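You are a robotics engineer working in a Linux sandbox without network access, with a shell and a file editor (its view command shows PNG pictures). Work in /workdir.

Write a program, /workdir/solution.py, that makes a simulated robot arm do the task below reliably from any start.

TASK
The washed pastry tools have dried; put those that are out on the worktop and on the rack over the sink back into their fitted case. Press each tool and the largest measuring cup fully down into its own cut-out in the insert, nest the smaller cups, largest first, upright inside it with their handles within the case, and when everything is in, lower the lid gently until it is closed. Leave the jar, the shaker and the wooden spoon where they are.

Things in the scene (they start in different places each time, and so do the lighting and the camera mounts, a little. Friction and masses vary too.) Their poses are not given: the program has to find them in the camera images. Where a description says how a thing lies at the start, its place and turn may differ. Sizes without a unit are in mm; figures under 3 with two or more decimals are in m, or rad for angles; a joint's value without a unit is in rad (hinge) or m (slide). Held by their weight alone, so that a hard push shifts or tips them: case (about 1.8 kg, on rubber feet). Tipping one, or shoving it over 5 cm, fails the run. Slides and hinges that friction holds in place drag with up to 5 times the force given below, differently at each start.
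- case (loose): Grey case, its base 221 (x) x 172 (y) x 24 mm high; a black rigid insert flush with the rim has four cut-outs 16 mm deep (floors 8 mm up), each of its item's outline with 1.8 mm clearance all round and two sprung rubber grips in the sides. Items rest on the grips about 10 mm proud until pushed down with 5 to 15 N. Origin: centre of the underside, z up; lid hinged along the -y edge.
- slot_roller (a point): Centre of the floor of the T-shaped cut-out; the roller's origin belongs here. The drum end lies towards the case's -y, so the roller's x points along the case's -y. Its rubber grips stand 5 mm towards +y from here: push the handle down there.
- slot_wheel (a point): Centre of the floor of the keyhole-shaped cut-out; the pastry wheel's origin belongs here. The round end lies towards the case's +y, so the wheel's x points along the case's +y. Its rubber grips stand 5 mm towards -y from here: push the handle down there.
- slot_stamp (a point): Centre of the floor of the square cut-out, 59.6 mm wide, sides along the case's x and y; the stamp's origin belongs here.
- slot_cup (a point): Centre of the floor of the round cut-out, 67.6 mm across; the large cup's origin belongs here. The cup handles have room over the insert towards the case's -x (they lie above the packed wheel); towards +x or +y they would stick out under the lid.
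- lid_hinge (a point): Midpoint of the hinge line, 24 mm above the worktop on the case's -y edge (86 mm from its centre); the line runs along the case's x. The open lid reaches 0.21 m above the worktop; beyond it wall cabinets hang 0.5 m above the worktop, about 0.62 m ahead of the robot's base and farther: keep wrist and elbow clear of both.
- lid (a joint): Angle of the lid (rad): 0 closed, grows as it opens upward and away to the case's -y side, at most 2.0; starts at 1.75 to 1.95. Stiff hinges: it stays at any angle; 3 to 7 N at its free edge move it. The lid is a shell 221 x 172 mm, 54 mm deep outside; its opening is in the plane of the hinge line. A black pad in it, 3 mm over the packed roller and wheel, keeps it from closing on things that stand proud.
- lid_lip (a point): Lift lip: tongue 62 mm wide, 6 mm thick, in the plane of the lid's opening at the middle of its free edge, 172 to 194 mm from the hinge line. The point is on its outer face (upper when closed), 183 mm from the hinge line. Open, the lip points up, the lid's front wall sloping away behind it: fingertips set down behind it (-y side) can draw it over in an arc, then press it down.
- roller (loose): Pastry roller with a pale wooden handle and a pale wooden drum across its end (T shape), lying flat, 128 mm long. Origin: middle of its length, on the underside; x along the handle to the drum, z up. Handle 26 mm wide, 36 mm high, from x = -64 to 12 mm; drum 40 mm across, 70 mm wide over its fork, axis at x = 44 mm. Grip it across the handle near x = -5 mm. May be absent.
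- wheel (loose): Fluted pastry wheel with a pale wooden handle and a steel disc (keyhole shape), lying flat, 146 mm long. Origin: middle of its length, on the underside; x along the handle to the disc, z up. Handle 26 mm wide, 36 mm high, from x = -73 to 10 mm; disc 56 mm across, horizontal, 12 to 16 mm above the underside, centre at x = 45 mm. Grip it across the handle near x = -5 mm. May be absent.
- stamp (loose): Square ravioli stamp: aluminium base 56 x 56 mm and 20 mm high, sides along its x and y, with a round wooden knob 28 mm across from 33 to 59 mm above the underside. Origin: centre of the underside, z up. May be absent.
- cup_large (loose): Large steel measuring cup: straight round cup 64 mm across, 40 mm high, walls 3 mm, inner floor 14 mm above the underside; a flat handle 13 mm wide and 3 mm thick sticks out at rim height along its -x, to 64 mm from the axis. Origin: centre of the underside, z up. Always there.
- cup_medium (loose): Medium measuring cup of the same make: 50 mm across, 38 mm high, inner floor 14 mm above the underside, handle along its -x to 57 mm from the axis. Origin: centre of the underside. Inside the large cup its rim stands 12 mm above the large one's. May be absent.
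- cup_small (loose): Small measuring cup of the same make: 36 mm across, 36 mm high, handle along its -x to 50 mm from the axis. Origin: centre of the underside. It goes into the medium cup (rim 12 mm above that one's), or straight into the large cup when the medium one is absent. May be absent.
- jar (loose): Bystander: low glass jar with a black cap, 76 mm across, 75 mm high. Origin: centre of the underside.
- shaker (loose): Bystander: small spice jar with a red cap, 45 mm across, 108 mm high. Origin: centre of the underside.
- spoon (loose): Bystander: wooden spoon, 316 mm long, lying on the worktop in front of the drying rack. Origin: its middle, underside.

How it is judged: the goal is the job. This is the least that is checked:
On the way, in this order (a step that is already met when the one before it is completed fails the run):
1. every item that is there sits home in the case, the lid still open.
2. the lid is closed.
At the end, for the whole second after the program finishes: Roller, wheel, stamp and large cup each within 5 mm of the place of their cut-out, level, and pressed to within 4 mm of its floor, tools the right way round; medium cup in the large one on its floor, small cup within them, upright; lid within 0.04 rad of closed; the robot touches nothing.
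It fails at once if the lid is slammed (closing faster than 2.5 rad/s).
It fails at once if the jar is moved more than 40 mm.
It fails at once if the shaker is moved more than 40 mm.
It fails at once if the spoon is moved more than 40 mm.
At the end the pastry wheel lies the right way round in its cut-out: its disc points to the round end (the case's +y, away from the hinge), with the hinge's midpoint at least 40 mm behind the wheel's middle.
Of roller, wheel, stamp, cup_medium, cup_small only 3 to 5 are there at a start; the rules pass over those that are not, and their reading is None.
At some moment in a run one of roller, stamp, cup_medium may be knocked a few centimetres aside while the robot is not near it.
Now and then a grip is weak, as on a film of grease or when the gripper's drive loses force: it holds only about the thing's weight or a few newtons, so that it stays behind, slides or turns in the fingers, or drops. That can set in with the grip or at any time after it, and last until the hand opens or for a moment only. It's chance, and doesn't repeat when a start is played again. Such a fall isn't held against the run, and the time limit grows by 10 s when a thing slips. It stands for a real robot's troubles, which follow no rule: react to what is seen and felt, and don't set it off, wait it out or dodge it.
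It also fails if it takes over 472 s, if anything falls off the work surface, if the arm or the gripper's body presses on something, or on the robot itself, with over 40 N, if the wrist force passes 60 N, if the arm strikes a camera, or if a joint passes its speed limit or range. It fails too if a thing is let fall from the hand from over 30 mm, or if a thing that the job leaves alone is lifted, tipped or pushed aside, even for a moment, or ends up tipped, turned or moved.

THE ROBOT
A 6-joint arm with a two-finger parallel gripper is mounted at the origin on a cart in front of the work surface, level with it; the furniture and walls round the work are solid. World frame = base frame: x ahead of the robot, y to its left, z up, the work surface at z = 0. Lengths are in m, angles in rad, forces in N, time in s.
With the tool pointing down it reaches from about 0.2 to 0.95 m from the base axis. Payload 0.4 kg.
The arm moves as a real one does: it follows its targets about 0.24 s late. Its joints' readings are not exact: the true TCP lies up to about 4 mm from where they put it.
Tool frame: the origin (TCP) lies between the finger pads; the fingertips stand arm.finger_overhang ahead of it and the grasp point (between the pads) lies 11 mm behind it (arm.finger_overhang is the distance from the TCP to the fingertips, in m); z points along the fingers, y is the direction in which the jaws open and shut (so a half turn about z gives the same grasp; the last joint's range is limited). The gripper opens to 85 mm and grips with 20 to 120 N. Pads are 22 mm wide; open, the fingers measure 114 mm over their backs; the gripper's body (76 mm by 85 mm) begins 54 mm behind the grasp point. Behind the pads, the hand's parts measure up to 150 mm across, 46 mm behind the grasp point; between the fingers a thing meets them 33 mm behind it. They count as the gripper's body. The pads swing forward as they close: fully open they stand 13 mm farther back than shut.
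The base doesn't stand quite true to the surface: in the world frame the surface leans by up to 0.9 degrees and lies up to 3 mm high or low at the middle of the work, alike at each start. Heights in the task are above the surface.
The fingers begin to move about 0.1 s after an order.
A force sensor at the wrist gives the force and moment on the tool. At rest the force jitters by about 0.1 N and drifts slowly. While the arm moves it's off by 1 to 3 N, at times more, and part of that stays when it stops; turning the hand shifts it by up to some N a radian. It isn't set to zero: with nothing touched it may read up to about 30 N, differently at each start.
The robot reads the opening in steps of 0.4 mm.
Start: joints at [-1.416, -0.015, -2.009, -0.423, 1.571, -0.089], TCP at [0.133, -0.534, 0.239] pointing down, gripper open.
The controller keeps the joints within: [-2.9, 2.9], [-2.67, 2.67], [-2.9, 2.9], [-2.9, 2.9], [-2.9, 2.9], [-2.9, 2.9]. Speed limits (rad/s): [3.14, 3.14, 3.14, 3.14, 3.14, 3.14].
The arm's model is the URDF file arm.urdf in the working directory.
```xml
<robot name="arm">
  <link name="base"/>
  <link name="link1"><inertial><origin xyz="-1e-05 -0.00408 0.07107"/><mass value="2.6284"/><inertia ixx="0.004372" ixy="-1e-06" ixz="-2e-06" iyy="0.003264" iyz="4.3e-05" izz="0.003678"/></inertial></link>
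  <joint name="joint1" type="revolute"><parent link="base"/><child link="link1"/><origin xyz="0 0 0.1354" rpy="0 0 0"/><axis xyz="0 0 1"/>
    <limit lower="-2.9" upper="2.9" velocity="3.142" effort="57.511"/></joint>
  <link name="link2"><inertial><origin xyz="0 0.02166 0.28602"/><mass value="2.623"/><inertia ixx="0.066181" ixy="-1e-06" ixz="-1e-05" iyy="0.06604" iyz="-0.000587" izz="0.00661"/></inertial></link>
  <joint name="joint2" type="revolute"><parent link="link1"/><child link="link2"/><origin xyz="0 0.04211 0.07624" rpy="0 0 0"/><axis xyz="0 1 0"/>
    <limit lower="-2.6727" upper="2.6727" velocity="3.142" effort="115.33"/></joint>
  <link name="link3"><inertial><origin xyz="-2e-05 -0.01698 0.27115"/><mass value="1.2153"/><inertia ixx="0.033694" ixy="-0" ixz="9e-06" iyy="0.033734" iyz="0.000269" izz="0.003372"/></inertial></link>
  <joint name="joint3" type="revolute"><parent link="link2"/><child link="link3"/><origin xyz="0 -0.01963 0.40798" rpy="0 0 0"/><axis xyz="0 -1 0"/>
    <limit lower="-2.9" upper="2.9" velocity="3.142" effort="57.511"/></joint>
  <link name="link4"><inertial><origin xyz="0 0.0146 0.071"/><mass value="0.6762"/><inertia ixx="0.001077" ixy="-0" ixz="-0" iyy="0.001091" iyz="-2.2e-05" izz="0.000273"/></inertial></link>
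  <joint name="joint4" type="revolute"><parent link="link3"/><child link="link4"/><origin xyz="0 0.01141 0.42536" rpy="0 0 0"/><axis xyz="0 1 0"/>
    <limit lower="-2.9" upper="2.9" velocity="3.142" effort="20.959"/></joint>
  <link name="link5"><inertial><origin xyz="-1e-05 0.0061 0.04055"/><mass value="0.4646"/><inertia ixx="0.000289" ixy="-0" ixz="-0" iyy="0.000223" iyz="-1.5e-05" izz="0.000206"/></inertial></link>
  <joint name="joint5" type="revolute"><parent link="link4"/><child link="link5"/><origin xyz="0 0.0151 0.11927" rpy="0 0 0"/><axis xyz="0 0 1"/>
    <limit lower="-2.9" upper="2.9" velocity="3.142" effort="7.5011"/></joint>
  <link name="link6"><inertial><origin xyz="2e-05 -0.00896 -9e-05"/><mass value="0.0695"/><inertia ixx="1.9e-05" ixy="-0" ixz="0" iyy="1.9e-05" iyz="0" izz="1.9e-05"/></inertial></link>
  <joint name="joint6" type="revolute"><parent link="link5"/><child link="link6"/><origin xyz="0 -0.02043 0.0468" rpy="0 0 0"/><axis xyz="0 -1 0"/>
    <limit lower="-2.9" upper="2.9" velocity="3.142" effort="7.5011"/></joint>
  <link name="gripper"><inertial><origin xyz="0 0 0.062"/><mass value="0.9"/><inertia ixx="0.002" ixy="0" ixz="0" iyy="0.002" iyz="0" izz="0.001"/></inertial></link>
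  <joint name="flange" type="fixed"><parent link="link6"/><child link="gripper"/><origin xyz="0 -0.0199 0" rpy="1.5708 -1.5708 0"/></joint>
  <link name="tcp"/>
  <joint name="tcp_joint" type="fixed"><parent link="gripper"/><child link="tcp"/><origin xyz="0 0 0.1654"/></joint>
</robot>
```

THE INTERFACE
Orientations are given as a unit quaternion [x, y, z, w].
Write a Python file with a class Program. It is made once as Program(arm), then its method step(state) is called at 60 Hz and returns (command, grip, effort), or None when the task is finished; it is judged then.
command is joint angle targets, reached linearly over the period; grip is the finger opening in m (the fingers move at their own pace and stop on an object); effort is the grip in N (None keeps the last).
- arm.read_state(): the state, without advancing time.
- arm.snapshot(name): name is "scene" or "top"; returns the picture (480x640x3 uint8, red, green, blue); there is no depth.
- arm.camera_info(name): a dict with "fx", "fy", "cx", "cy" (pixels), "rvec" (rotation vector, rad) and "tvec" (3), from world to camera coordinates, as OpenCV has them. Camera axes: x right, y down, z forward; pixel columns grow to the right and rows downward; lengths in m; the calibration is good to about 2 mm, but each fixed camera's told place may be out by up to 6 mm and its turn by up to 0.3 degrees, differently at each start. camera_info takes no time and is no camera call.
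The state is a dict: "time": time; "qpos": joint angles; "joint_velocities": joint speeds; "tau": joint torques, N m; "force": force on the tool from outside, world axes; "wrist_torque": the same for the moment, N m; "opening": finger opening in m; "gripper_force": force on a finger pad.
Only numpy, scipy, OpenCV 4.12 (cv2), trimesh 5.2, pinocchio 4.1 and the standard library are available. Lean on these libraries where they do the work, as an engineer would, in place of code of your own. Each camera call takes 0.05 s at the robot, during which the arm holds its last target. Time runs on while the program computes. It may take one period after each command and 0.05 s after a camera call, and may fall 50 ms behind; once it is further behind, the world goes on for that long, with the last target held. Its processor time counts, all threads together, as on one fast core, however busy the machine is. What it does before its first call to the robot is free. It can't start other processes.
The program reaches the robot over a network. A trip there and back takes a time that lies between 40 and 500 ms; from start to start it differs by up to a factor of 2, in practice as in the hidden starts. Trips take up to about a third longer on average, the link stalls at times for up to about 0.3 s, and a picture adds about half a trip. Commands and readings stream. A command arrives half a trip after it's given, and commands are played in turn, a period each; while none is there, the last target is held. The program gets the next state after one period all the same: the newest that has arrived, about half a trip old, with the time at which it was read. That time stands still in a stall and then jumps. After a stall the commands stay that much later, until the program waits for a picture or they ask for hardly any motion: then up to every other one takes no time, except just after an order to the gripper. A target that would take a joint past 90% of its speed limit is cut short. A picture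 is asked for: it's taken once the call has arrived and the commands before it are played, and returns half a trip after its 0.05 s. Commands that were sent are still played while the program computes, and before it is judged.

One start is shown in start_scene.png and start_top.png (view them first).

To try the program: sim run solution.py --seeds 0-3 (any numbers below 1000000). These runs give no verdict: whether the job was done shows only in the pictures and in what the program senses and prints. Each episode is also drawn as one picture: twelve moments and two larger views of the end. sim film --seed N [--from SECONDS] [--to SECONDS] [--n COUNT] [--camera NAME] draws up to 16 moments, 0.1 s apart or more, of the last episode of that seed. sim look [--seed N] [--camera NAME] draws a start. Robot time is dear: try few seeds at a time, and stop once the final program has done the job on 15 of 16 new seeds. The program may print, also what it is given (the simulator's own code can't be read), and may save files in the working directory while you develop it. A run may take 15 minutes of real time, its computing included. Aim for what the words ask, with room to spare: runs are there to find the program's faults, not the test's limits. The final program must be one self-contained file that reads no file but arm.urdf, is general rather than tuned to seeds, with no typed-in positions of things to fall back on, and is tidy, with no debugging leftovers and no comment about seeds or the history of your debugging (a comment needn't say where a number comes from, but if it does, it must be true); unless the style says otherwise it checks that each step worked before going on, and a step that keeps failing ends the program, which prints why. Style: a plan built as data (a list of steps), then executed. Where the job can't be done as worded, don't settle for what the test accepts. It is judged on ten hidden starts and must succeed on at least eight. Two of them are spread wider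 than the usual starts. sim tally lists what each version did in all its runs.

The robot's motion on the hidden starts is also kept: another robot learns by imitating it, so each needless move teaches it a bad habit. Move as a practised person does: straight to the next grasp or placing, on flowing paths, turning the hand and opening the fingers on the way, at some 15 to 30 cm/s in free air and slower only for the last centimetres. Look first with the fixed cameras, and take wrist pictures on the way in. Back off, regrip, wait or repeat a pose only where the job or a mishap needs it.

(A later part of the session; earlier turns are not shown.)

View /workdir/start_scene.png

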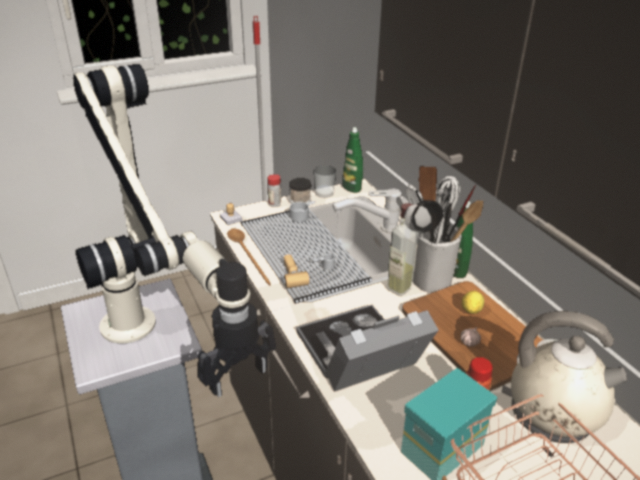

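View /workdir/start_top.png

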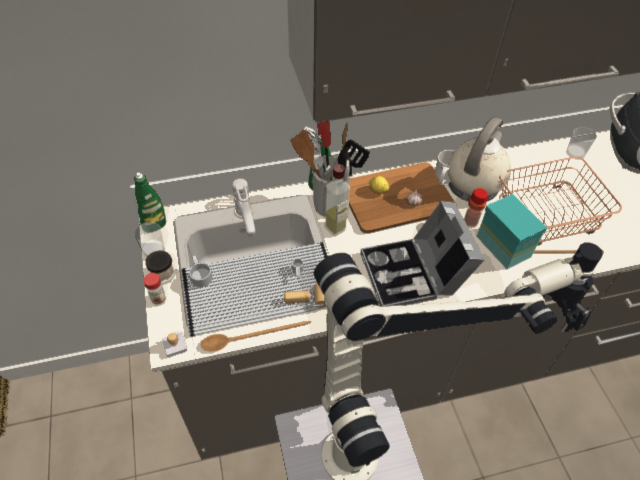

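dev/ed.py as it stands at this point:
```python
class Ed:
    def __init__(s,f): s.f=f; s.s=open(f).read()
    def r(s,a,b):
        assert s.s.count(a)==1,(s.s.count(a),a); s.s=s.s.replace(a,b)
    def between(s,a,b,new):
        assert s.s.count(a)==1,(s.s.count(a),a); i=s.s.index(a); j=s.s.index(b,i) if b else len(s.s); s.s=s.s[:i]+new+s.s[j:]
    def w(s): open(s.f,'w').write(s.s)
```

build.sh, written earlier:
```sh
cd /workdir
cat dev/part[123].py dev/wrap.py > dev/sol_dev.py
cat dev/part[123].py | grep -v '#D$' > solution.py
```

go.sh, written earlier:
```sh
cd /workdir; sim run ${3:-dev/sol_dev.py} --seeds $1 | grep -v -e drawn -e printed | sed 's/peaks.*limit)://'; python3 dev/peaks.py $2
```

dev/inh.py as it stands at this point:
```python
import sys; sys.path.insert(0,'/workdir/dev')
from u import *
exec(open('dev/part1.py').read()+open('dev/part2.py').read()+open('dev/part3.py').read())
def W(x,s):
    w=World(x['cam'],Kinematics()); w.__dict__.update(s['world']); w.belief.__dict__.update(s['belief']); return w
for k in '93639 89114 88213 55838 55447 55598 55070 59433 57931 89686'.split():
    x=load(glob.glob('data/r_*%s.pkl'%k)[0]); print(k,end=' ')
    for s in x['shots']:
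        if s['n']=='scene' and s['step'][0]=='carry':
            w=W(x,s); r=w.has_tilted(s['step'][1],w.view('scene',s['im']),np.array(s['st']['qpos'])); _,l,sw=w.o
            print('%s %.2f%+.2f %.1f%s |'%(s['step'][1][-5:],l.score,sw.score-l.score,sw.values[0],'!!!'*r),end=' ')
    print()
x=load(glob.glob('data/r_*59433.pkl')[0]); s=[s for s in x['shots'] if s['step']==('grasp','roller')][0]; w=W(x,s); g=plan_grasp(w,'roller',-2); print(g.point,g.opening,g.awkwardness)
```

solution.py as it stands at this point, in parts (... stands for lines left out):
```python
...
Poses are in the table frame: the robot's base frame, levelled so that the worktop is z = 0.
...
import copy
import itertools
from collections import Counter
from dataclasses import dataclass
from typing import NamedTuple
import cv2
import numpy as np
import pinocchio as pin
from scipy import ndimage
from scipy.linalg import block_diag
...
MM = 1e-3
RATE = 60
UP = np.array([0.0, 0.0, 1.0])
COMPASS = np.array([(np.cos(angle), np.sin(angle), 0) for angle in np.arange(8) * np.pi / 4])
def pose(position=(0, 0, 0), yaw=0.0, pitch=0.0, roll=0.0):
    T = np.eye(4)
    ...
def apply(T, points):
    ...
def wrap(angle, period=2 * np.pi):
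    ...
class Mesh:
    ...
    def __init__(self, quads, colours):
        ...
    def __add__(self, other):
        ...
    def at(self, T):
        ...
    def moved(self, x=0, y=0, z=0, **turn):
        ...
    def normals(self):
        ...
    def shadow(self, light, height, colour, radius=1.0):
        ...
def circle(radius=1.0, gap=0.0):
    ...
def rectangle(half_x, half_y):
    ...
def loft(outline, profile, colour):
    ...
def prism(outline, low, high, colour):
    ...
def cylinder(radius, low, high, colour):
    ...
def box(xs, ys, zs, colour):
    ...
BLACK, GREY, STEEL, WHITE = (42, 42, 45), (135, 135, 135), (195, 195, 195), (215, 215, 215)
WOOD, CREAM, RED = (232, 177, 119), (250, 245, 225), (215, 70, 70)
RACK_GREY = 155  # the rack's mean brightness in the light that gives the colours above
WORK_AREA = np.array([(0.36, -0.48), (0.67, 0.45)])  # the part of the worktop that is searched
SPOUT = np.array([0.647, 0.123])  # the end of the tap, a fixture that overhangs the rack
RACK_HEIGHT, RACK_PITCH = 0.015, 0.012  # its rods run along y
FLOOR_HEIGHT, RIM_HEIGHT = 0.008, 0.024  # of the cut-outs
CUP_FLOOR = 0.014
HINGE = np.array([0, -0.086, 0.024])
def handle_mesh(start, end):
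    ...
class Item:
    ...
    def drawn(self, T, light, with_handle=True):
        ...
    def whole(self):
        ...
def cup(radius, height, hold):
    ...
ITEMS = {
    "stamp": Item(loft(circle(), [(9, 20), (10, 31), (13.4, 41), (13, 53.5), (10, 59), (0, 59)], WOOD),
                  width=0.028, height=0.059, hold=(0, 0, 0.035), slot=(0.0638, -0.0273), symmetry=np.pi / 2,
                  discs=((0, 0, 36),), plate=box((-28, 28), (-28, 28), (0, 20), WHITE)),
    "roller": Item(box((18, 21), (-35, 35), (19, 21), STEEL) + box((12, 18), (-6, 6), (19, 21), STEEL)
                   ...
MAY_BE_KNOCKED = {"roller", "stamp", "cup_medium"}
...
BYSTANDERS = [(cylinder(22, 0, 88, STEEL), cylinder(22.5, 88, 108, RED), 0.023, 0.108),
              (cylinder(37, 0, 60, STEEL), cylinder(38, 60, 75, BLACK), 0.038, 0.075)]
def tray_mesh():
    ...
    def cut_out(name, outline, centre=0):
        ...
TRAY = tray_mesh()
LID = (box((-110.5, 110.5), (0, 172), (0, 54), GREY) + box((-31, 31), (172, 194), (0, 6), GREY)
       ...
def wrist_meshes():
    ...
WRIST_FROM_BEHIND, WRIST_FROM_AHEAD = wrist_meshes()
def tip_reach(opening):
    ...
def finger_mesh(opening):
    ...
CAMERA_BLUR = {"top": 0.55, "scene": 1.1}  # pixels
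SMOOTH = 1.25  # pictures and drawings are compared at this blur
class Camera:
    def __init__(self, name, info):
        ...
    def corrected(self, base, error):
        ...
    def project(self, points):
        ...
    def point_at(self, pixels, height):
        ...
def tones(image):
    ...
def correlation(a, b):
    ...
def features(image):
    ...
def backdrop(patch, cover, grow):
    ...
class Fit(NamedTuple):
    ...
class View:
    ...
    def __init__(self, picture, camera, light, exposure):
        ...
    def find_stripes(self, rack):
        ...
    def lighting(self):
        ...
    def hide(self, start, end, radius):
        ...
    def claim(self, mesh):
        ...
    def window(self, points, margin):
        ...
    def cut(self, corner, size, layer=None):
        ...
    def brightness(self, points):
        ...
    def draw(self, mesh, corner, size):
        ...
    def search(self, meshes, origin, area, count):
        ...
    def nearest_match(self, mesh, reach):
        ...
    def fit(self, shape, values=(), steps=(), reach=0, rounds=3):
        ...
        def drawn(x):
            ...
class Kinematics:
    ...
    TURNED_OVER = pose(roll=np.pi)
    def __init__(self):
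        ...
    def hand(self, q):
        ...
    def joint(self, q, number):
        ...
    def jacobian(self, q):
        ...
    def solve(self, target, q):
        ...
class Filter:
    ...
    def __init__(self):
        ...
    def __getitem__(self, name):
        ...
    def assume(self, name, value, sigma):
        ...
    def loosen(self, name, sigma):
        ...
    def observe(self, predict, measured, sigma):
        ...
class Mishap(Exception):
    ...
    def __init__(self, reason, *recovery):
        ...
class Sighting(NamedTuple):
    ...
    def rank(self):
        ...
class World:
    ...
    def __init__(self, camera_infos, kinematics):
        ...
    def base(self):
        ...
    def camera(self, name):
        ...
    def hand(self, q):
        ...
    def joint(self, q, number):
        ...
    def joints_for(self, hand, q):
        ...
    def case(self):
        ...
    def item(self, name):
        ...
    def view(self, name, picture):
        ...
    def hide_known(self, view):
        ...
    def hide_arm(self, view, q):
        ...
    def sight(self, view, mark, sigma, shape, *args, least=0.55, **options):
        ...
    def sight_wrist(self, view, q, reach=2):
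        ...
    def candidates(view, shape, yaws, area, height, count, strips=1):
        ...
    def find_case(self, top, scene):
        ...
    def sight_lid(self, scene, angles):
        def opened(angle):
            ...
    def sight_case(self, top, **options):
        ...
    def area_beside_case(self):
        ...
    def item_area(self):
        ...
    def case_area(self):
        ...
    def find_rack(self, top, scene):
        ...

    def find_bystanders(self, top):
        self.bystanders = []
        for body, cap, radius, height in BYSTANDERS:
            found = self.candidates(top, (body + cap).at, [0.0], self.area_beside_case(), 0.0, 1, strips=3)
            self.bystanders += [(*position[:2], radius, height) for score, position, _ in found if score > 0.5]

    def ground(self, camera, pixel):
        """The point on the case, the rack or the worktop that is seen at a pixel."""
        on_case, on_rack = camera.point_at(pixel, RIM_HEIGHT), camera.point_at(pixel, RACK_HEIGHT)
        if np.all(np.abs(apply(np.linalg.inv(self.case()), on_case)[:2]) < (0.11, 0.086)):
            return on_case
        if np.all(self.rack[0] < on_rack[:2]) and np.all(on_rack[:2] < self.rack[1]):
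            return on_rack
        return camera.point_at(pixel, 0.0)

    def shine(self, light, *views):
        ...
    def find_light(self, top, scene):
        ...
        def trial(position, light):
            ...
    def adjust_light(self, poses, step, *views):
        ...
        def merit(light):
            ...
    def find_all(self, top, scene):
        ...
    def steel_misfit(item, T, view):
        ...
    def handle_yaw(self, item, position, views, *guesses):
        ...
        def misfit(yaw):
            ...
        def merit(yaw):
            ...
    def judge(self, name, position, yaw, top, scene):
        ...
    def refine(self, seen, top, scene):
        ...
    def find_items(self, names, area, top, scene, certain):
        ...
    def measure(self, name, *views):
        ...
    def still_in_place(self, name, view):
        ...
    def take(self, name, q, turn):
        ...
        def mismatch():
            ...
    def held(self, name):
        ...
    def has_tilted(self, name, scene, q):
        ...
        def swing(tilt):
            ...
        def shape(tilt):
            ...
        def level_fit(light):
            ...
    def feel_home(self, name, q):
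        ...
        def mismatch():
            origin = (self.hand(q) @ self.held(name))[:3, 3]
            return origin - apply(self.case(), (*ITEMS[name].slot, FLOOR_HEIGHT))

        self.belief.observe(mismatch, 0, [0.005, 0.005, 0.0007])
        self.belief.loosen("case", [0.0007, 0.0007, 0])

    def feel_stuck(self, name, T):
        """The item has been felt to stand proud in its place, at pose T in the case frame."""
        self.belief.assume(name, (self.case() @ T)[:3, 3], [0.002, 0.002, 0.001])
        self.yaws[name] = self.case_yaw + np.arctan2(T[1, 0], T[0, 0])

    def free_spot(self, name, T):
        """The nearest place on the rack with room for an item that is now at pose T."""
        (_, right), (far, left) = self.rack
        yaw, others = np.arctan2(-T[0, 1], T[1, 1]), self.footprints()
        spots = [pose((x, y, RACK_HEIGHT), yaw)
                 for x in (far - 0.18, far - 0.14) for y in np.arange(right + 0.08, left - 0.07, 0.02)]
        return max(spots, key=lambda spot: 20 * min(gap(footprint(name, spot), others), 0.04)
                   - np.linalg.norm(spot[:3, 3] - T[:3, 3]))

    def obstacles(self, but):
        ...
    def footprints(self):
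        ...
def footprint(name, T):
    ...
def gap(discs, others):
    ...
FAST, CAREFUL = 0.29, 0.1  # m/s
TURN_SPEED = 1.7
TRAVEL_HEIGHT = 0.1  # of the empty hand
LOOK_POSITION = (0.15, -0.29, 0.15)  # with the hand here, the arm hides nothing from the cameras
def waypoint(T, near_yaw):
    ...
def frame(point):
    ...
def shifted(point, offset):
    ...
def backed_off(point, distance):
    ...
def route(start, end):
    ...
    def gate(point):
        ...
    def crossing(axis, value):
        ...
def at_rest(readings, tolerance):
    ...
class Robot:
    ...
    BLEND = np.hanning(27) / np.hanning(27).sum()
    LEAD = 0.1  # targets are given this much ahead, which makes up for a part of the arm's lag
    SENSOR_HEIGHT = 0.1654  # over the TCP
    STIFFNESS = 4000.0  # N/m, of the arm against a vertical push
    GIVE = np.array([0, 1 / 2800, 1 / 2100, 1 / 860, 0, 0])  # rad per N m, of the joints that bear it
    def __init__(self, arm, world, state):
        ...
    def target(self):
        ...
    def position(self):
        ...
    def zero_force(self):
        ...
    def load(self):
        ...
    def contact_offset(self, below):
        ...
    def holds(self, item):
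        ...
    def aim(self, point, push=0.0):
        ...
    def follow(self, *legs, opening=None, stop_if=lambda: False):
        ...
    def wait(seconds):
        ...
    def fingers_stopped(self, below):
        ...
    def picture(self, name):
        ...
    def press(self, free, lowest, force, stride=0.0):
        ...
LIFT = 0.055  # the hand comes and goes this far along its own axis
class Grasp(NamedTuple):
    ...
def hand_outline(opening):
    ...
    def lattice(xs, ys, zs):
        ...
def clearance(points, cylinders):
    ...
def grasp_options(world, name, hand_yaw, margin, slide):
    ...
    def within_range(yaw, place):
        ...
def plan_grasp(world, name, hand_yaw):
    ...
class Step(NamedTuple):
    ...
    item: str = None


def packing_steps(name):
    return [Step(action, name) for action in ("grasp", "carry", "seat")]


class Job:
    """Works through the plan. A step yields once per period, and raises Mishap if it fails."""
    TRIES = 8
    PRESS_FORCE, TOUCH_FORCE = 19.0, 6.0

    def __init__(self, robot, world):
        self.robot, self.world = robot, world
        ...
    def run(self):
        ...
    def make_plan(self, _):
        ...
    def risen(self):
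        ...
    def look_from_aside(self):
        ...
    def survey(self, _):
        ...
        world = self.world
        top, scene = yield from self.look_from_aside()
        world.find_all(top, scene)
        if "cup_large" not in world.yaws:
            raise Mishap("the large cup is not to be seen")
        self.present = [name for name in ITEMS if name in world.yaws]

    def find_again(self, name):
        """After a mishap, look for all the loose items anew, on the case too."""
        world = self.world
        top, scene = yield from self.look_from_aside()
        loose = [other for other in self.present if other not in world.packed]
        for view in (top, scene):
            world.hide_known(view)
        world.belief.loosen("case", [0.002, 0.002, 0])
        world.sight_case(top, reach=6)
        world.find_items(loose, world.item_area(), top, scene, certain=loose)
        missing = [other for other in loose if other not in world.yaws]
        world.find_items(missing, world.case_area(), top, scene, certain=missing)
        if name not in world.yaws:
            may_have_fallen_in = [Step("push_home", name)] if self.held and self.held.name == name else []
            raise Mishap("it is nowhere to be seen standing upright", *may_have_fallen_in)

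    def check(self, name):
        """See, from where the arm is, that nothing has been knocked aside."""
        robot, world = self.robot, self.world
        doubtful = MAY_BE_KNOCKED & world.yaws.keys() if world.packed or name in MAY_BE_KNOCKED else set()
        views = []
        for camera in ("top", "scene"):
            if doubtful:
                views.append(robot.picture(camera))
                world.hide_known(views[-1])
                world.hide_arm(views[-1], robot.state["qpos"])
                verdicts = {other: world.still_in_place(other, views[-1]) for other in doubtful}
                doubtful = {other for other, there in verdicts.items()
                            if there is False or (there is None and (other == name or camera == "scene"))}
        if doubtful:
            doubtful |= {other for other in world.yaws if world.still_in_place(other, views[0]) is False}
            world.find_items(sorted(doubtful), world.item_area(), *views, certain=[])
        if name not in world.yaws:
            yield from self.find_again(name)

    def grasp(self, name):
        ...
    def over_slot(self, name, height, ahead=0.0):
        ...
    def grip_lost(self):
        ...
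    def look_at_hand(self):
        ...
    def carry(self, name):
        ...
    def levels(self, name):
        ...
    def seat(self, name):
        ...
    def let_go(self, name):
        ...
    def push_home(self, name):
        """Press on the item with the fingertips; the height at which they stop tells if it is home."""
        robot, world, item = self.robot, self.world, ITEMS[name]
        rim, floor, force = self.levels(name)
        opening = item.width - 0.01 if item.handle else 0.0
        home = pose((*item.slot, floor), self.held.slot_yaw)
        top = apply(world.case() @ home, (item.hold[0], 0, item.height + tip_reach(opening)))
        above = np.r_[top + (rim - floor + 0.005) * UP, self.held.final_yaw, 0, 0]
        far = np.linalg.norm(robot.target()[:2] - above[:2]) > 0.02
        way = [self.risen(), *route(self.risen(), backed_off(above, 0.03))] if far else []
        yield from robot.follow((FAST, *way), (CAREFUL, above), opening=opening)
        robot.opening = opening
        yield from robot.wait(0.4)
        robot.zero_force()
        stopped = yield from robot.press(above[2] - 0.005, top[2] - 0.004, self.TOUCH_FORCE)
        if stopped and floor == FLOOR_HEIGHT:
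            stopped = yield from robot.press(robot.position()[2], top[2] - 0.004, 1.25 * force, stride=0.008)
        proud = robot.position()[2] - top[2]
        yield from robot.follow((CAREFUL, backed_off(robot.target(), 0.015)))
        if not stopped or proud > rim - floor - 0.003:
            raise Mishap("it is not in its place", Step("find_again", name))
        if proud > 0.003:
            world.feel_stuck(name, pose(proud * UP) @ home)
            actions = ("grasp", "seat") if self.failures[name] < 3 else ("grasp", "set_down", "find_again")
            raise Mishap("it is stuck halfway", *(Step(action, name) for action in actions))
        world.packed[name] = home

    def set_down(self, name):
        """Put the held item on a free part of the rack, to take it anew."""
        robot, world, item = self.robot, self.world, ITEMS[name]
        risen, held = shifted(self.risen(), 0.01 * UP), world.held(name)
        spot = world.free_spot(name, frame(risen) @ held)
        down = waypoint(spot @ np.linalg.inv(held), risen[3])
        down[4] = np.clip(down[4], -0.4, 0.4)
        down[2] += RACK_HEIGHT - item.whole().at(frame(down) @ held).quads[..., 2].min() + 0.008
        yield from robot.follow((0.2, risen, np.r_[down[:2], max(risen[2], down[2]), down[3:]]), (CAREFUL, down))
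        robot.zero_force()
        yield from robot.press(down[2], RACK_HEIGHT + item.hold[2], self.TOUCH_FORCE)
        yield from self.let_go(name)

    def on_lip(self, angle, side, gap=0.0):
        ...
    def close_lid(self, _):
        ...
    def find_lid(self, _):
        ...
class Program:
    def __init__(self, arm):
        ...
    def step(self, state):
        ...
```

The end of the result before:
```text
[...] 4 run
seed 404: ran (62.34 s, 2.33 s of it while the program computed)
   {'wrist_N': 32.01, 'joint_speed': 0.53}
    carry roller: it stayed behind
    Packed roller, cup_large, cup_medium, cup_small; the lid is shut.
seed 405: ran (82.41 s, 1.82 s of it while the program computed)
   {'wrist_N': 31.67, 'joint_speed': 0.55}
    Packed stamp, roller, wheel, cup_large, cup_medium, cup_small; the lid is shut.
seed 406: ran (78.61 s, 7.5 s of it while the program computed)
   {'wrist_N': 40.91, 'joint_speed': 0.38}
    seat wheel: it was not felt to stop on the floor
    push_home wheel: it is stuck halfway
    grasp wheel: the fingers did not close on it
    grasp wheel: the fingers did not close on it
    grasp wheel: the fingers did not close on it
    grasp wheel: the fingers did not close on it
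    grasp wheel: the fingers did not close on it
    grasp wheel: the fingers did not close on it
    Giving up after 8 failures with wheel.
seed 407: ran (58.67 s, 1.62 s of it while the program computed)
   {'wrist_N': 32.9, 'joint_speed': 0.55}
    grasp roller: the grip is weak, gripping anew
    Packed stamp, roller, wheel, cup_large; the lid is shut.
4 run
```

```bash
cd /workdir && cp pics/film_*_406.png pics/a.png
```

View /workdir/pics/a.png

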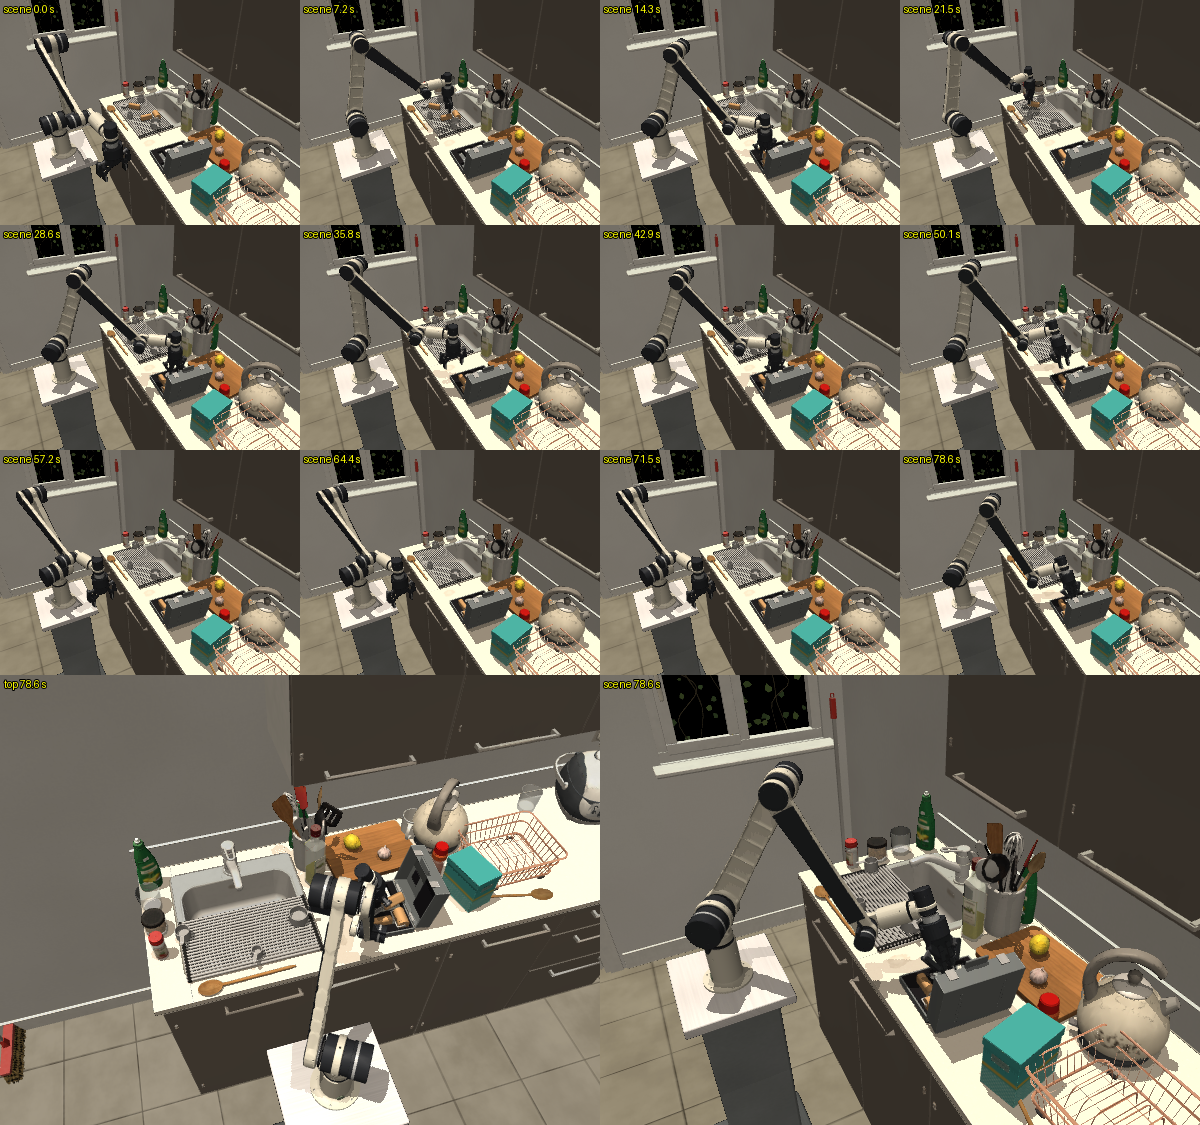

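```bash
cd /workdir && for r in "22.5 25.5" "26.5 32.5"; do set -- $r; sim film --seed 406 --from $1 --to $2 --n 4 --camera scene; done; sim film --seed 406 --from 37 --to 58 --n 4 --camera top; python3 -c "
import cv2,numpy as np,glob,os
o=[]
for f,(x,y) in zip(sorted(glob.glob('pics/part*'),key=os.path.getmtime)[-3:],((285,235),(285,250),(335,165))):
    im=cv2.imread(f)
    o.append(np.hstack([cv2.resize(im[r*450+y:r*450+y+110,c*600+x:c*600+x+110],None,fx=3.5,fy=3.5,interpolation=2) for r in range(2) for c in range(2)]))
cv2.imwrite('pics/b.png',np.uint8((np.vstack(o)/255.)**.7*255))"
cat dev/sol_dev.py - > dev/sol_look.py <<'E'

_ck=Job.check
def _stop(s,n):
    if n=='cup_large' or s.failures['wheel']>0: s.plan=[]
    else: return _ck(s,n)
Job.check=_stop
E
sh dev/go.sh 403 1 dev/sol_look.py;  sh dev/go.sh 406 1 dev/sol_look.py
```

View /workdir/pics/b.png

```text
picture: /workdir/pics/part_6_406.png
picture: /workdir/pics/part_7_406.png
picture: /workdir/pics/part_8_406.png
seed 403: ran (32.01 s, 2.47 s of it while the program computed)
   {'wrist_N': 25.94, 'joint_speed': 0.39}
    data/r_17992276727196.pkl
    1.4 case [ 0.5   -0.352 -0.   ] 0.038 1.878 [-0.026  0.106] [('wheel', 0.86), ('stamp', 0.92), ('cup_large', 0.94), ('cup_medium', 0.94), ('cup_small', 0.91)]
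    17.9 pressed stamp -2.088 [-2.827  2.357 19.341] 8.556 [-17.  15.   0.]
    30.1 pressed wheel -0.501 [-6.017  4.212 19.038] 7.978 [ 5.  7. -0.]
    Packed stamp, wheel; the lid is shut.
1 run
27196 [('seat', 'stamp', 23), ('seat', 'wheel', 28)]
seed 406: ran (30.57 s, 2.27 s of it while the program computed)
   {'wrist_N': 28.06, 'joint_speed': 0.29}
    data/r_17992277437202.pkl
    1.4 case [ 0.528 -0.337 -0.   ] -0.052 1.794 [0.057 0.257] [('roller', 0.9), ('wheel', 0.9), ('cup_medium', 0.88), ('cup_large', 0.9), ('cup_small', 0.9)]
    16.4 pressed roller -0.638 [-4.762  4.705 19.419] 8.02 [-15.   2.   0.]
    28.7 pressed wheel -0.913 [-6.974  4.    19.045] 7.922 [ 8.  2. -0.]
    Packed roller, wheel; the lid is shut.
1 run
37202 [('seat', 'oller', 29), ('seat', 'wheel', 27)]
```

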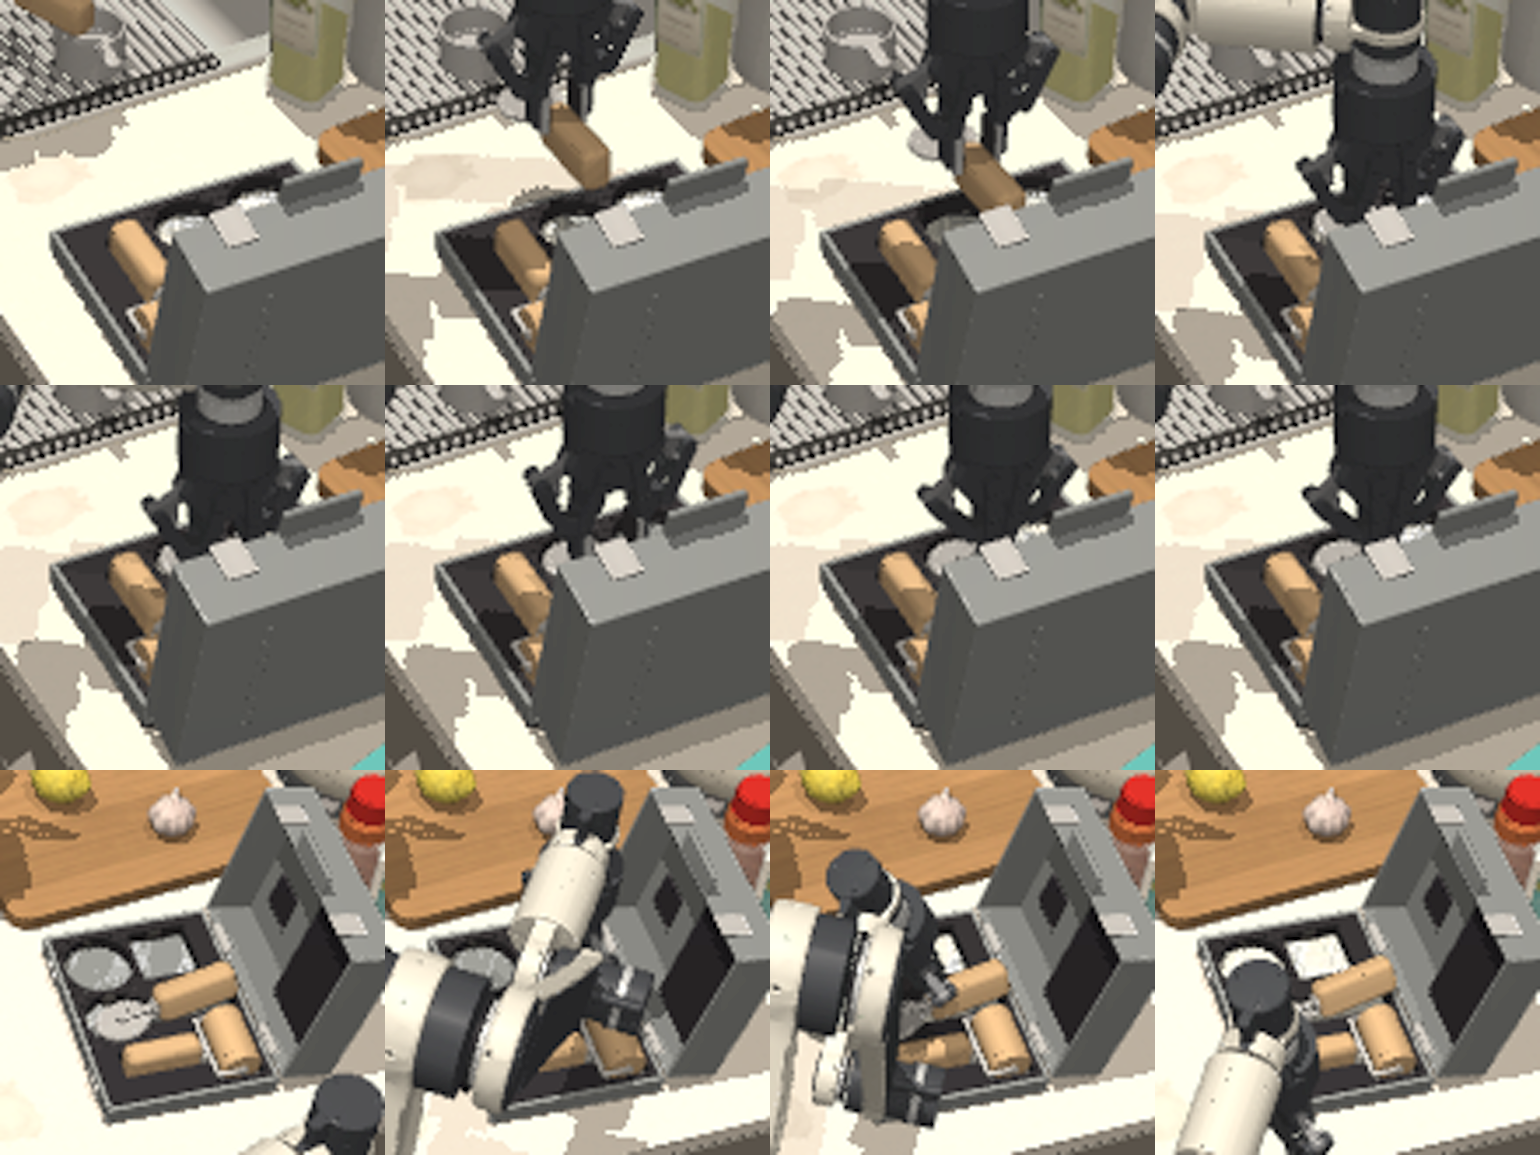

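```bash
cd /workdir && python3 - <<'E'
import sys; sys.path.insert(0,'dev')
from ed import Ed
e=Ed('dev/part3.py')
e.r('''class Job:''','''def fetching_steps(name):
    """An item that lies askew in the case is first put on the rack, where it lies flat and shows well."""
    return [Step(action, name) for action in ("grasp", "set_down", "find_again")]


class Job:''')
e.between("            actions = (","        world.packed[name] = home",'''            robot.opening = item.width + 0.016
            raise Mishap("it is stuck halfway", *fetching_steps(name))
''')
e.r('''*may_have_fallen_in)
''','''*may_have_fallen_in)
        if world.on_case(world.belief[name]):
            sunk = pose((FLOOR_HEIGHT - RIM_HEIGHT) / 2 * UP)  # it may lie partly in a cut-out
            world.lies_askew(name, sunk @ world.item(name))
            self.plan = [*fetching_steps(name), Step("make_plan")]
''')
e.r("world.feel_stuck(name, pose(proud * UP) @ home)","world.lies_askew(name, pose(proud * UP) @ world.case() @ home)")
e.r(".min() + 0.008",".min() + 0.014")
e.r("robot.press(down[2], RACK_HEIGHT + item.hold[2], self.TOUCH_FORCE)","robot.press(down[2], RACK_HEIGHT + item.hold[2] - 0.005, self.TOUCH_FORCE, stride=0.006)")
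e.w()
e=Ed('dev/part2.py')
e.between("    def feel_stuck","    def free_spot",'''    def lies_askew(self, name, T):
        """The item lies in the case, roughly at pose T."""
        self.belief.assume(name, T[:3, 3], 0.004)
        self.yaws[name] = np.arctan2(T[1, 0], T[0, 0])

''')
e.r('''    def ground(self''','''    def on_case(self, point):
        return np.all(np.abs(apply(np.linalg.inv(self.case()), point)[:2]) < (0.11, 0.086))

    def ground(self''')
e.r("        if np.all(np.abs(apply(np.linalg.inv(self.case()), on_case)[:2]) < (0.11, 0.086)):\n","        if self.on_case(on_case):\n")
e.w()
E
sh dev/build.sh; python3 -m pyflakes solution.py; awk 'length>120' solution.py; cat dev/sol_dev.py - > dev/sol_inject.py <<'E'

_ck=Job.check
def _stop(s,n):
    if n=='cup_small': s.plan=[]
    else: return _ck(s,n)
Job.check=_stop
_st=Job.seat; _done=set()
def _s(s,n):
    if n in _done or n=='cup_medium':
        yield from _st(s,n); return
    _done.add(n); r=s.robot; o={'roller':(0,.007,0),'wheel':(0,-.009,0),'cup_large':(-.001,.007,0)}[n]; r.zero_force()
    yield from r.follow((.2,shifted(s.over_slot(n,.07),o)),(.1,shifted(s.over_slot(n,.026),o)))
    yield from r.press(r.target()[2],r.target()[2]-.02,19)
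    raise Mishap('inject',Step('let_go',n),Step('push_home' if n!='roller' else 'find_again',n))
Job.seat=_s
E
sh dev/go.sh 406 1 dev/sol_inject.py | cut -c1-330
```

```text
seed 406: ran (110.76 s, 7.14 s of it while the program computed)
   {'wrist_N': 37.53, 'joint_speed': 0.47}
    data/r_17992278988908.pkl
    1.4 case [ 0.528 -0.337 -0.   ] -0.052 1.794 [0.057 0.257] [('roller', 0.9), ('wheel', 0.9), ('cup_medium', 0.88), ('cup_large', 0.9), ('cup_small', 0.9)]
    14.9 MISHAP
    seat roller: inject
    17.4 again [('wheel', 0.91, array([0.507, 0.22 , 0.015])), ('cup_medium', 0.88, array([0.61 , 0.266, 0.015])), ('cup_large', 0.91, array([ 0.56 , -0.052,  0.015])), ('cup_small', 0.91, array([0.46 , 0.113, 0.015])), ('roller', 0.0, array([0.561, 0.229, 0.015])), ('roller', 0.3, array([0.495, 0.165, 0.015]))]
    17.4 again [('roller', 0.78, array([ 0.46 , -0.337,  0.024]))]
    30.3 again [('roller', 0.94, array([0.495, 0.034, 0.015])), ('wheel', 0.91, array([0.508, 0.22 , 0.015])), ('cup_medium', 0.88, array([0.599, 0.332, 0.015])), ('cup_large', 0.9, array([ 0.56 , -0.052,  0.015])), ('cup_small', 0.9, array([0.461, 0.113, 0.015]))]
    30.3 again []
    44.4 pressed roller -0.648 [-7.246  5.166 19.493] 8.063 [ 5.  6. -0.]
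    55.0 MISHAP
    seat wheel: inject
    59.3 pushed wheel 9.11 23.83
    59.9 MISHAP
    push_home wheel: it is stuck halfway
    70.0 again [('wheel', 0.92, array([0.535, 0.107, 0.015])), ('cup_medium', 0.88, array([0.599, 0.332, 0.015])), ('cup_large', 0.91, array([ 0.56 , -0.052,  0.015])), ('cup_small', 0.9, array([0.461, 0.113, 0.015]))]
    70.0 again []
    83.4 pressed wheel -0.176 [-8.536  4.959 19.29 ] 7.612 [ 5. 11. -0.]
    91.9 MISHAP
    seat cup_large: inject
    96.4 pushed cup_large 0.301 23.754
    108.8 pressed cup_medium -0.404 [-1.048  0.305  6.239] 0.067 [-1. 12.  0.]
    Packed roller, wheel, cup_large, cup_medium; the lid is shut.
1 run
88908 [('seat', 'oller', 19), ('set_', 'oller', 13), ('seat', 'oller', 30), ('seat', 'wheel', 21), ('push', 'wheel', 25), ('set_', 'wheel', 13), ('seat', 'wheel', 28), ('seat', 'large', 18), ('push', 'large', 22), ('seat', 'edium', 9)]
```

```bash
cd /workdir && wc -l solution.py; sed -n '/    def find_all/,/    @staticmethod/p;/    def refine/,/    def still_in/p;/^def packing_steps/,/    def check/p;/    def seat/,/    def on_lip/p' solution.py; python3 - <<'E'
import re,ast
s=open('solution.py').read()
for n in ast.walk(ast.parse(s)):
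    nm=n.name if isinstance(n,(ast.FunctionDef,ast.ClassDef)) else n.id if isinstance(n,ast.Name) and isinstance(n.ctx,ast.Store) else None
    if nm and len(re.findall(r'\b%s\b'%nm,s))<2: print('unused',nm)
E
```

```text
1537 solution.py
    def find_all(self, top, scene):
        """The first look. While the items match poorly, the light is fitted to them and they are sought anew."""
        self.find_case(top, scene)
        self.find_rack(top, scene)
        self.find_bystanders(top)
        self.hide_known(top)
        self.find_light(top, scene)
        for steps in ((), (0.3, 0.3, 0.15)):
            for step in steps:
                self.adjust_light({name: self.item(name) for name in self.yaws}, step, top, scene)
            self.find_items(ITEMS, self.item_area(), copy.deepcopy(top), copy.deepcopy(scene), certain=["cup_large"])
            if "cup_large" in self.yaws and len(self.yaws) >= 4:
                if all(np.mean(list(self.scores[name].values())) > 0.76 for name in self.yaws):
                    break

    @staticmethod
    def refine(self, seen, top, scene):
        name = seen.name
        seen = self.judge(name, seen.position, seen.yaw, top, scene)
        if not ITEMS[name].handle:
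            return seen
        yaw = self.handle_yaw(ITEMS[name], seen.position, (top, scene), seen.yaw)
        return self.judge(name, seen.position, yaw, top, scene)

    def find_items(self, names, area, top, scene, certain):
        """Look for the named items all over an area; the best matches claim their places first.

        A poorer match will do for the items that are `certain` to be there.
        """
        sightings = []
        for name in names:
            self.yaws.pop(name, None)
            item = ITEMS[name]
            step, strips = (np.pi / 6, 2) if item.handle else (np.pi / 12, 1)
            found = self.candidates(top, lambda T: item.drawn(T, self.light), np.arange(0, item.symmetry, step),
                                    area, RACK_HEIGHT, 5, strips)
            sightings += [self.judge(name, position, yaw, top, scene)
                          for score, position, yaw in found if score > max(0.36, found[0][0] - 0.25)]
        for seen in sorted(sightings, key=Sighting.rank, reverse=True):
            taken = gap(np.array([[*seen.position[:2], 0.008]]), self.footprints()) < 0
            if seen.name in self.yaws or seen.score < 0.5 or taken:
                continue
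            seen = self.refine(seen, top, scene)
            if ITEMS[seen.name].handle and 0.6 < seen.score < 0.86:
                other_sizes = [seen._replace(name=name) for name in names
                               if ITEMS[name].handle and name not in (seen.name, *self.yaws)]
                seen = max([seen] + [self.refine(other, top, scene) for other in other_sizes], key=Sighting.rank)
            name = seen.name
            if seen.score > (0.66 if ITEMS[name].handle else 0.72) - 0.06 * (name in certain):
                self.belief.assume(name, seen.position, [0.005, 0.005, 0.0005])
                self.yaws[name] = seen.yaw
                self.measure(name, top, scene)
                for view in (top, scene):
                    view.claim(ITEMS[name].drawn(self.item(name), self.light))

    def measure(self, name, *views):
        """Refine the place and the turn of an item that has been found."""
        item = ITEMS[name]
        if item.handle:
            self.yaws[name] = self.handle_yaw(item, self.belief[name], views, self.yaws[name], *np.arange(0, 6.2, 0.3))
        fits = [self.sight(view, lambda: self.belief[name], 0.25,
                           lambda yaw: item.drawn(pose(self.belief[name], yaw), self.light),
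                           [self.yaws[name]], [0.06], reach=1) for view in views]
        self.yaws[name] = np.average([fit.values[0] for fit in fits], weights=[fit.score**4 + 1e-6 for fit in fits])
        self.scores[name] = {view.camera.name: fit.score for view, fit in zip(views, fits)}

    def still_in_place(self, name, view):
def packing_steps(name):
    return [Step(action, name) for action in ("grasp", "carry", "seat")]


def fetching_steps(name):
    """An item that lies askew in the case is first put on the rack, where it lies flat and shows well."""
    return [Step(action, name) for action in ("grasp", "set_down", "find_again")]


class Job:
    """Works through the plan. A step yields once per period, and raises Mishap if it fails."""
    TRIES = 8
    PRESS_FORCE, TOUCH_FORCE = 19.0, 6.0

    def __init__(self, robot, world):
        self.robot, self.world = robot, world
        self.plan = [Step("make_plan")]
        self.present, self.failures = [], Counter()
        self.held = None  # the Grasp in use
        self.taken_yaw = self.lost_at = None

    def run(self):
        while self.plan:
            step = self.plan.pop(0)
            try:
                yield from getattr(self, step.action)(step.item) or ()
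            except Mishap as mishap:
                subject = step.item or step.action
                print(f"{' '.join(filter(None, step))}: {mishap}")
                self.failures[subject] += 1
                if self.failures[subject] >= self.TRIES:
                    print(f"Giving up after {self.TRIES} failures with {subject}.")
                    return
                self.plan = [*mishap.recovery, Step("make_plan")]
        print(f"Packed {', '.join(self.world.packed)}; the lid is shut.")

    def make_plan(self, _):
        """List the steps that are left."""
        if not self.present:
            self.plan = [Step("survey"), Step("make_plan")]
            return
        loose = [name for name in self.present if name not in self.world.packed]
        self.plan = [step for name in loose for step in [Step("check", name), *packing_steps(name)]]
        self.plan.append(Step("close_lid"))

    def risen(self):
        """The waypoint at which the hand has backed off to its travelling height."""
        here = self.robot.target()
        return backed_off(here, max(TRAVEL_HEIGHT - here[2], 0))

    def look_from_aside(self):
        """Take the arm out of the cameras' way, and a picture with each."""
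        robot, risen = self.robot, self.risen()
        aside = np.r_[LOOK_POSITION, np.clip(risen[3], -2.5, 0.5), 0, 0]
        yield from robot.follow((FAST, risen, *route(risen, aside)), opening=0.085)
        yield from robot.wait(0.25)
        views = robot.picture("top"), robot.picture("scene")
        for view in views:
            self.world.sight_wrist(view, robot.state["qpos"], reach=9)
        return views

    def survey(self, _):
        """Find the case and the items that are there."""
        world = self.world
        top, scene = yield from self.look_from_aside()
        world.find_all(top, scene)
        if "cup_large" not in world.yaws:
            raise Mishap("the large cup is not to be seen")
        self.present = [name for name in ITEMS if name in world.yaws]

    def find_again(self, name):
        """After a mishap, look for all the loose items anew, on the case too."""
        world = self.world
        top, scene = yield from self.look_from_aside()
        loose = [other for other in self.present if other not in world.packed]
        for view in (top, scene):
            world.hide_known(view)
        world.belief.loosen("case", [0.002, 0.002, 0])
        world.sight_case(top, reach=6)
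        world.find_items(loose, world.item_area(), top, scene, certain=loose)
        missing = [other for other in loose if other not in world.yaws]
        world.find_items(missing, world.case_area(), top, scene, certain=missing)
        if name not in world.yaws:
            may_have_fallen_in = [Step("push_home", name)] if self.held and self.held.name == name else []
            raise Mishap("it is nowhere to be seen standing upright", *may_have_fallen_in)
        if world.on_case(world.belief[name]):
            sunk = pose((FLOOR_HEIGHT - RIM_HEIGHT) / 2 * UP)  # it may lie partly in a cut-out
            world.lies_askew(name, sunk @ world.item(name))
            self.plan = [*fetching_steps(name), Step("make_plan")]

    def check(self, name):
    def seat(self, name):
        """Lower the item into its place and press it home without letting go."""
        robot, world, item = self.robot, self.world, ITEMS[name]
        rim, floor, force = self.levels(name)
        at_rim, at_floor = (self.over_slot(name, height)[2] for height in (rim, floor))
        in_cut_out = floor == FLOOR_HEIGHT
        robot.zero_force()
        yield from robot.follow((0.2, self.over_slot(name, max(0.07, rim + 0.022))),
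                                (CAREFUL, self.over_slot(name, rim + 0.002)), stop_if=self.grip_lost)
        if not robot.holds(item):
            over_its_place = np.linalg.norm(self.lost_at[:2] - self.over_slot(name, rim)[:2]) < 0.004
            raise Mishap("it slipped out of the fingers", Step("push_home" if over_its_place else "find_again", name))

        for _ in range(5):
            stopped = yield from robot.press(at_rim, at_rim - 0.004, self.TOUCH_FORCE)
            if in_cut_out or not stopped:
                stopped = yield from robot.press(robot.position()[2], at_floor - 0.0055, force, stride=0.008)
            height, contact = robot.position()[2], robot.contact_offset(below=-world.held(name)[2, 3])
            home = height - at_floor < (0.0022 if in_cut_out else 0.005)
            if home or not stopped or not robot.holds(item):
                break
            if in_cut_out:  # an item that has only slid in the fingers sinks through the grips, evenly
                caught = robot.touched_at - height < 0.0055 or np.linalg.norm(contact) > 0.035
            else:
                caught = height > at_rim - 0.008
            if not caught:
                break
            print(f"seat {name}: caught on the rim, moving over")
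            clear = robot.target()
            clear[2] = max(height, at_rim) + 0.003
            yield from robot.follow((0.04, clear, shifted(clear, -0.0025 * contact / np.linalg.norm(contact))))
            yield from robot.wait(0.6)
            robot.touched_at = None
        else:
            raise Mishap("it does not go in", Step("set_down", name), Step("find_again", name))

        if not (stopped and home and robot.holds(item)):
            raise Mishap("it was not felt to stop on the floor", Step("let_go", name), Step("push_home", name))
        if in_cut_out:
            world.feel_home(name, robot.state["qpos"])
        world.packed[name] = pose((*item.slot, floor), self.held.slot_yaw)
        yield from self.let_go(name)

    def let_go(self, name):
        """Take the load off the hand while the fingers open."""
        robot = self.robot
        start = robot.target()
        for height in np.linspace(start[2], max(start[2], robot.position()[2] + 0.001), 10):
            robot.aim(np.r_[start[:2], height, start[3:]])
            yield
        robot.command, width = robot.q, max(ITEMS[name].width, robot.state["opening"])
        if name == "cup_small" and "cup_medium" not in self.present:
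            robot.opening = width + 0.002  # any wider, the fingertips could wedge in the large cup and lift it
            yield from robot.wait(0.1)
            yield from robot.follow((0.06, backed_off(robot.target(), 0.014)))
        robot.opening = width + 0.01
        yield from robot.wait(0.1)

    def push_home(self, name):
        """Press on the item with the fingertips; the height at which they stop tells if it is home."""
        robot, world, item = self.robot, self.world, ITEMS[name]
        rim, floor, force = self.levels(name)
        opening = item.width - 0.01 if item.handle else 0.0
        home = pose((*item.slot, floor), self.held.slot_yaw)
        top = apply(world.case() @ home, (item.hold[0], 0, item.height + tip_reach(opening)))
        above = np.r_[top + (rim - floor + 0.005) * UP, self.held.final_yaw, 0, 0]
        far = np.linalg.norm(robot.target()[:2] - above[:2]) > 0.02
        way = [self.risen(), *route(self.risen(), backed_off(above, 0.03))] if far else []
        yield from robot.follow((FAST, *way), (CAREFUL, above), opening=opening)
        robot.opening = opening
        yield from robot.wait(0.4)
        robot.zero_force()
        stopped = yield from robot.press(above[2] - 0.005, top[2] - 0.004, self.TOUCH_FORCE)
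        if stopped and floor == FLOOR_HEIGHT:
            stopped = yield from robot.press(robot.position()[2], top[2] - 0.004, 1.25 * force, stride=0.008)
        proud = robot.position()[2] - top[2]
        yield from robot.follow((CAREFUL, backed_off(robot.target(), 0.015)))
        if not stopped or proud > rim - floor - 0.003:
            raise Mishap("it is not in its place", Step("find_again", name))
        if proud > 0.003:
            world.lies_askew(name, pose(proud * UP) @ world.case() @ home)
            robot.opening = item.width + 0.016
            raise Mishap("it is stuck halfway", *fetching_steps(name))
        world.packed[name] = home

    def set_down(self, name):
        """Put the held item on a free part of the rack, to take it anew."""
        robot, world, item = self.robot, self.world, ITEMS[name]
        risen, held = shifted(self.risen(), 0.01 * UP), world.held(name)
        spot = world.free_spot(name, frame(risen) @ held)
        down = waypoint(spot @ np.linalg.inv(held), risen[3])
        down[4] = np.clip(down[4], -0.4, 0.4)
        down[2] += RACK_HEIGHT - item.whole().at(frame(down) @ held).quads[..., 2].min() + 0.014
        yield from robot.follow((0.2, risen, np.r_[down[:2], max(risen[2], down[2]), down[3:]]), (CAREFUL, down))
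        robot.zero_force()
        yield from robot.press(down[2], RACK_HEIGHT + item.hold[2] - 0.005, self.TOUCH_FORCE, stride=0.006)
        yield from self.let_go(name)

    def on_lip(self, angle, side, gap=0.0):
unused Program
unused __add__
unused __getitem__
```

```bash
cd /workdir && python3 - <<'E'
import sys; sys.path.insert(0,'dev')
from ed import Ed
e=Ed('dev/part3.py')
e.r('''self.plan = [*fetching_steps(name), Step("make_plan")]''','''raise Mishap("it lies askew in the case", *fetching_steps(name))''')
e.r("TRIES = 8","TRIES = 9"); e.w()
e=Ed('dev/part2.py'); e.r("While the items match poorly","If the items match poorly"); e.w()
E
sh dev/build.sh; md5sum solution.py; for s in 500-503 504-507 508-511 512-515; do sim run solution.py --seeds $s > dev/out.txt; grep -v -e drawn -e printed dev/out.txt | sed 's/peaks.*limit)://'; [ $(grep -c Packed dev/out.txt) = 4 ] || break; done
```

```text
ae8cbe0ea9c8533fe79686e139f70035  solution.py
seed 500: ran (88.34 s, 1.92 s of it while the program computed)
   {'wrist_N': 32.36, 'joint_speed': 0.55}
    seat stamp: caught on the rim, moving over
    carry wheel: it stayed behind
    Packed stamp, roller, wheel, cup_large, cup_medium, cup_small; the lid is shut.
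seed 501: ran (82.27 s, 7.52 s of it while the program computed)
   {'wrist_N': 37.19, 'joint_speed': 0.55}
    check cup_medium: it is nowhere to be seen standing upright
    check cup_medium: it is nowhere to be seen standing upright
    check cup_medium: it is nowhere to be seen standing upright
    check cup_medium: it is nowhere to be seen standing upright
    check cup_medium: it is nowhere to be seen standing upright
    check cup_medium: it is nowhere to be seen standing upright
    check cup_medium: it is nowhere to be seen standing upright
    check cup_medium: it is nowhere to be seen standing upright
    check cup_medium: it is nowhere to be seen standing upright
    Giving up after 9 failures with cup_medium.
seed 502: ran (72.79 s, 2.38 s of it while the program computed)
   {'wrist_N': 33.92, 'joint_speed': 0.54}
    Packed stamp, roller, wheel, cup_large, cup_medium; the lid is shut.
seed 503: ran (71.45 s, 2.45 s of it while the program computed)
   {'wrist_N': 32.34, 'joint_speed': 0.55}
    seat wheel: it was not felt to stop on the floor
    Packed stamp, roller, wheel, cup_large; the lid is shut.
4 run
```

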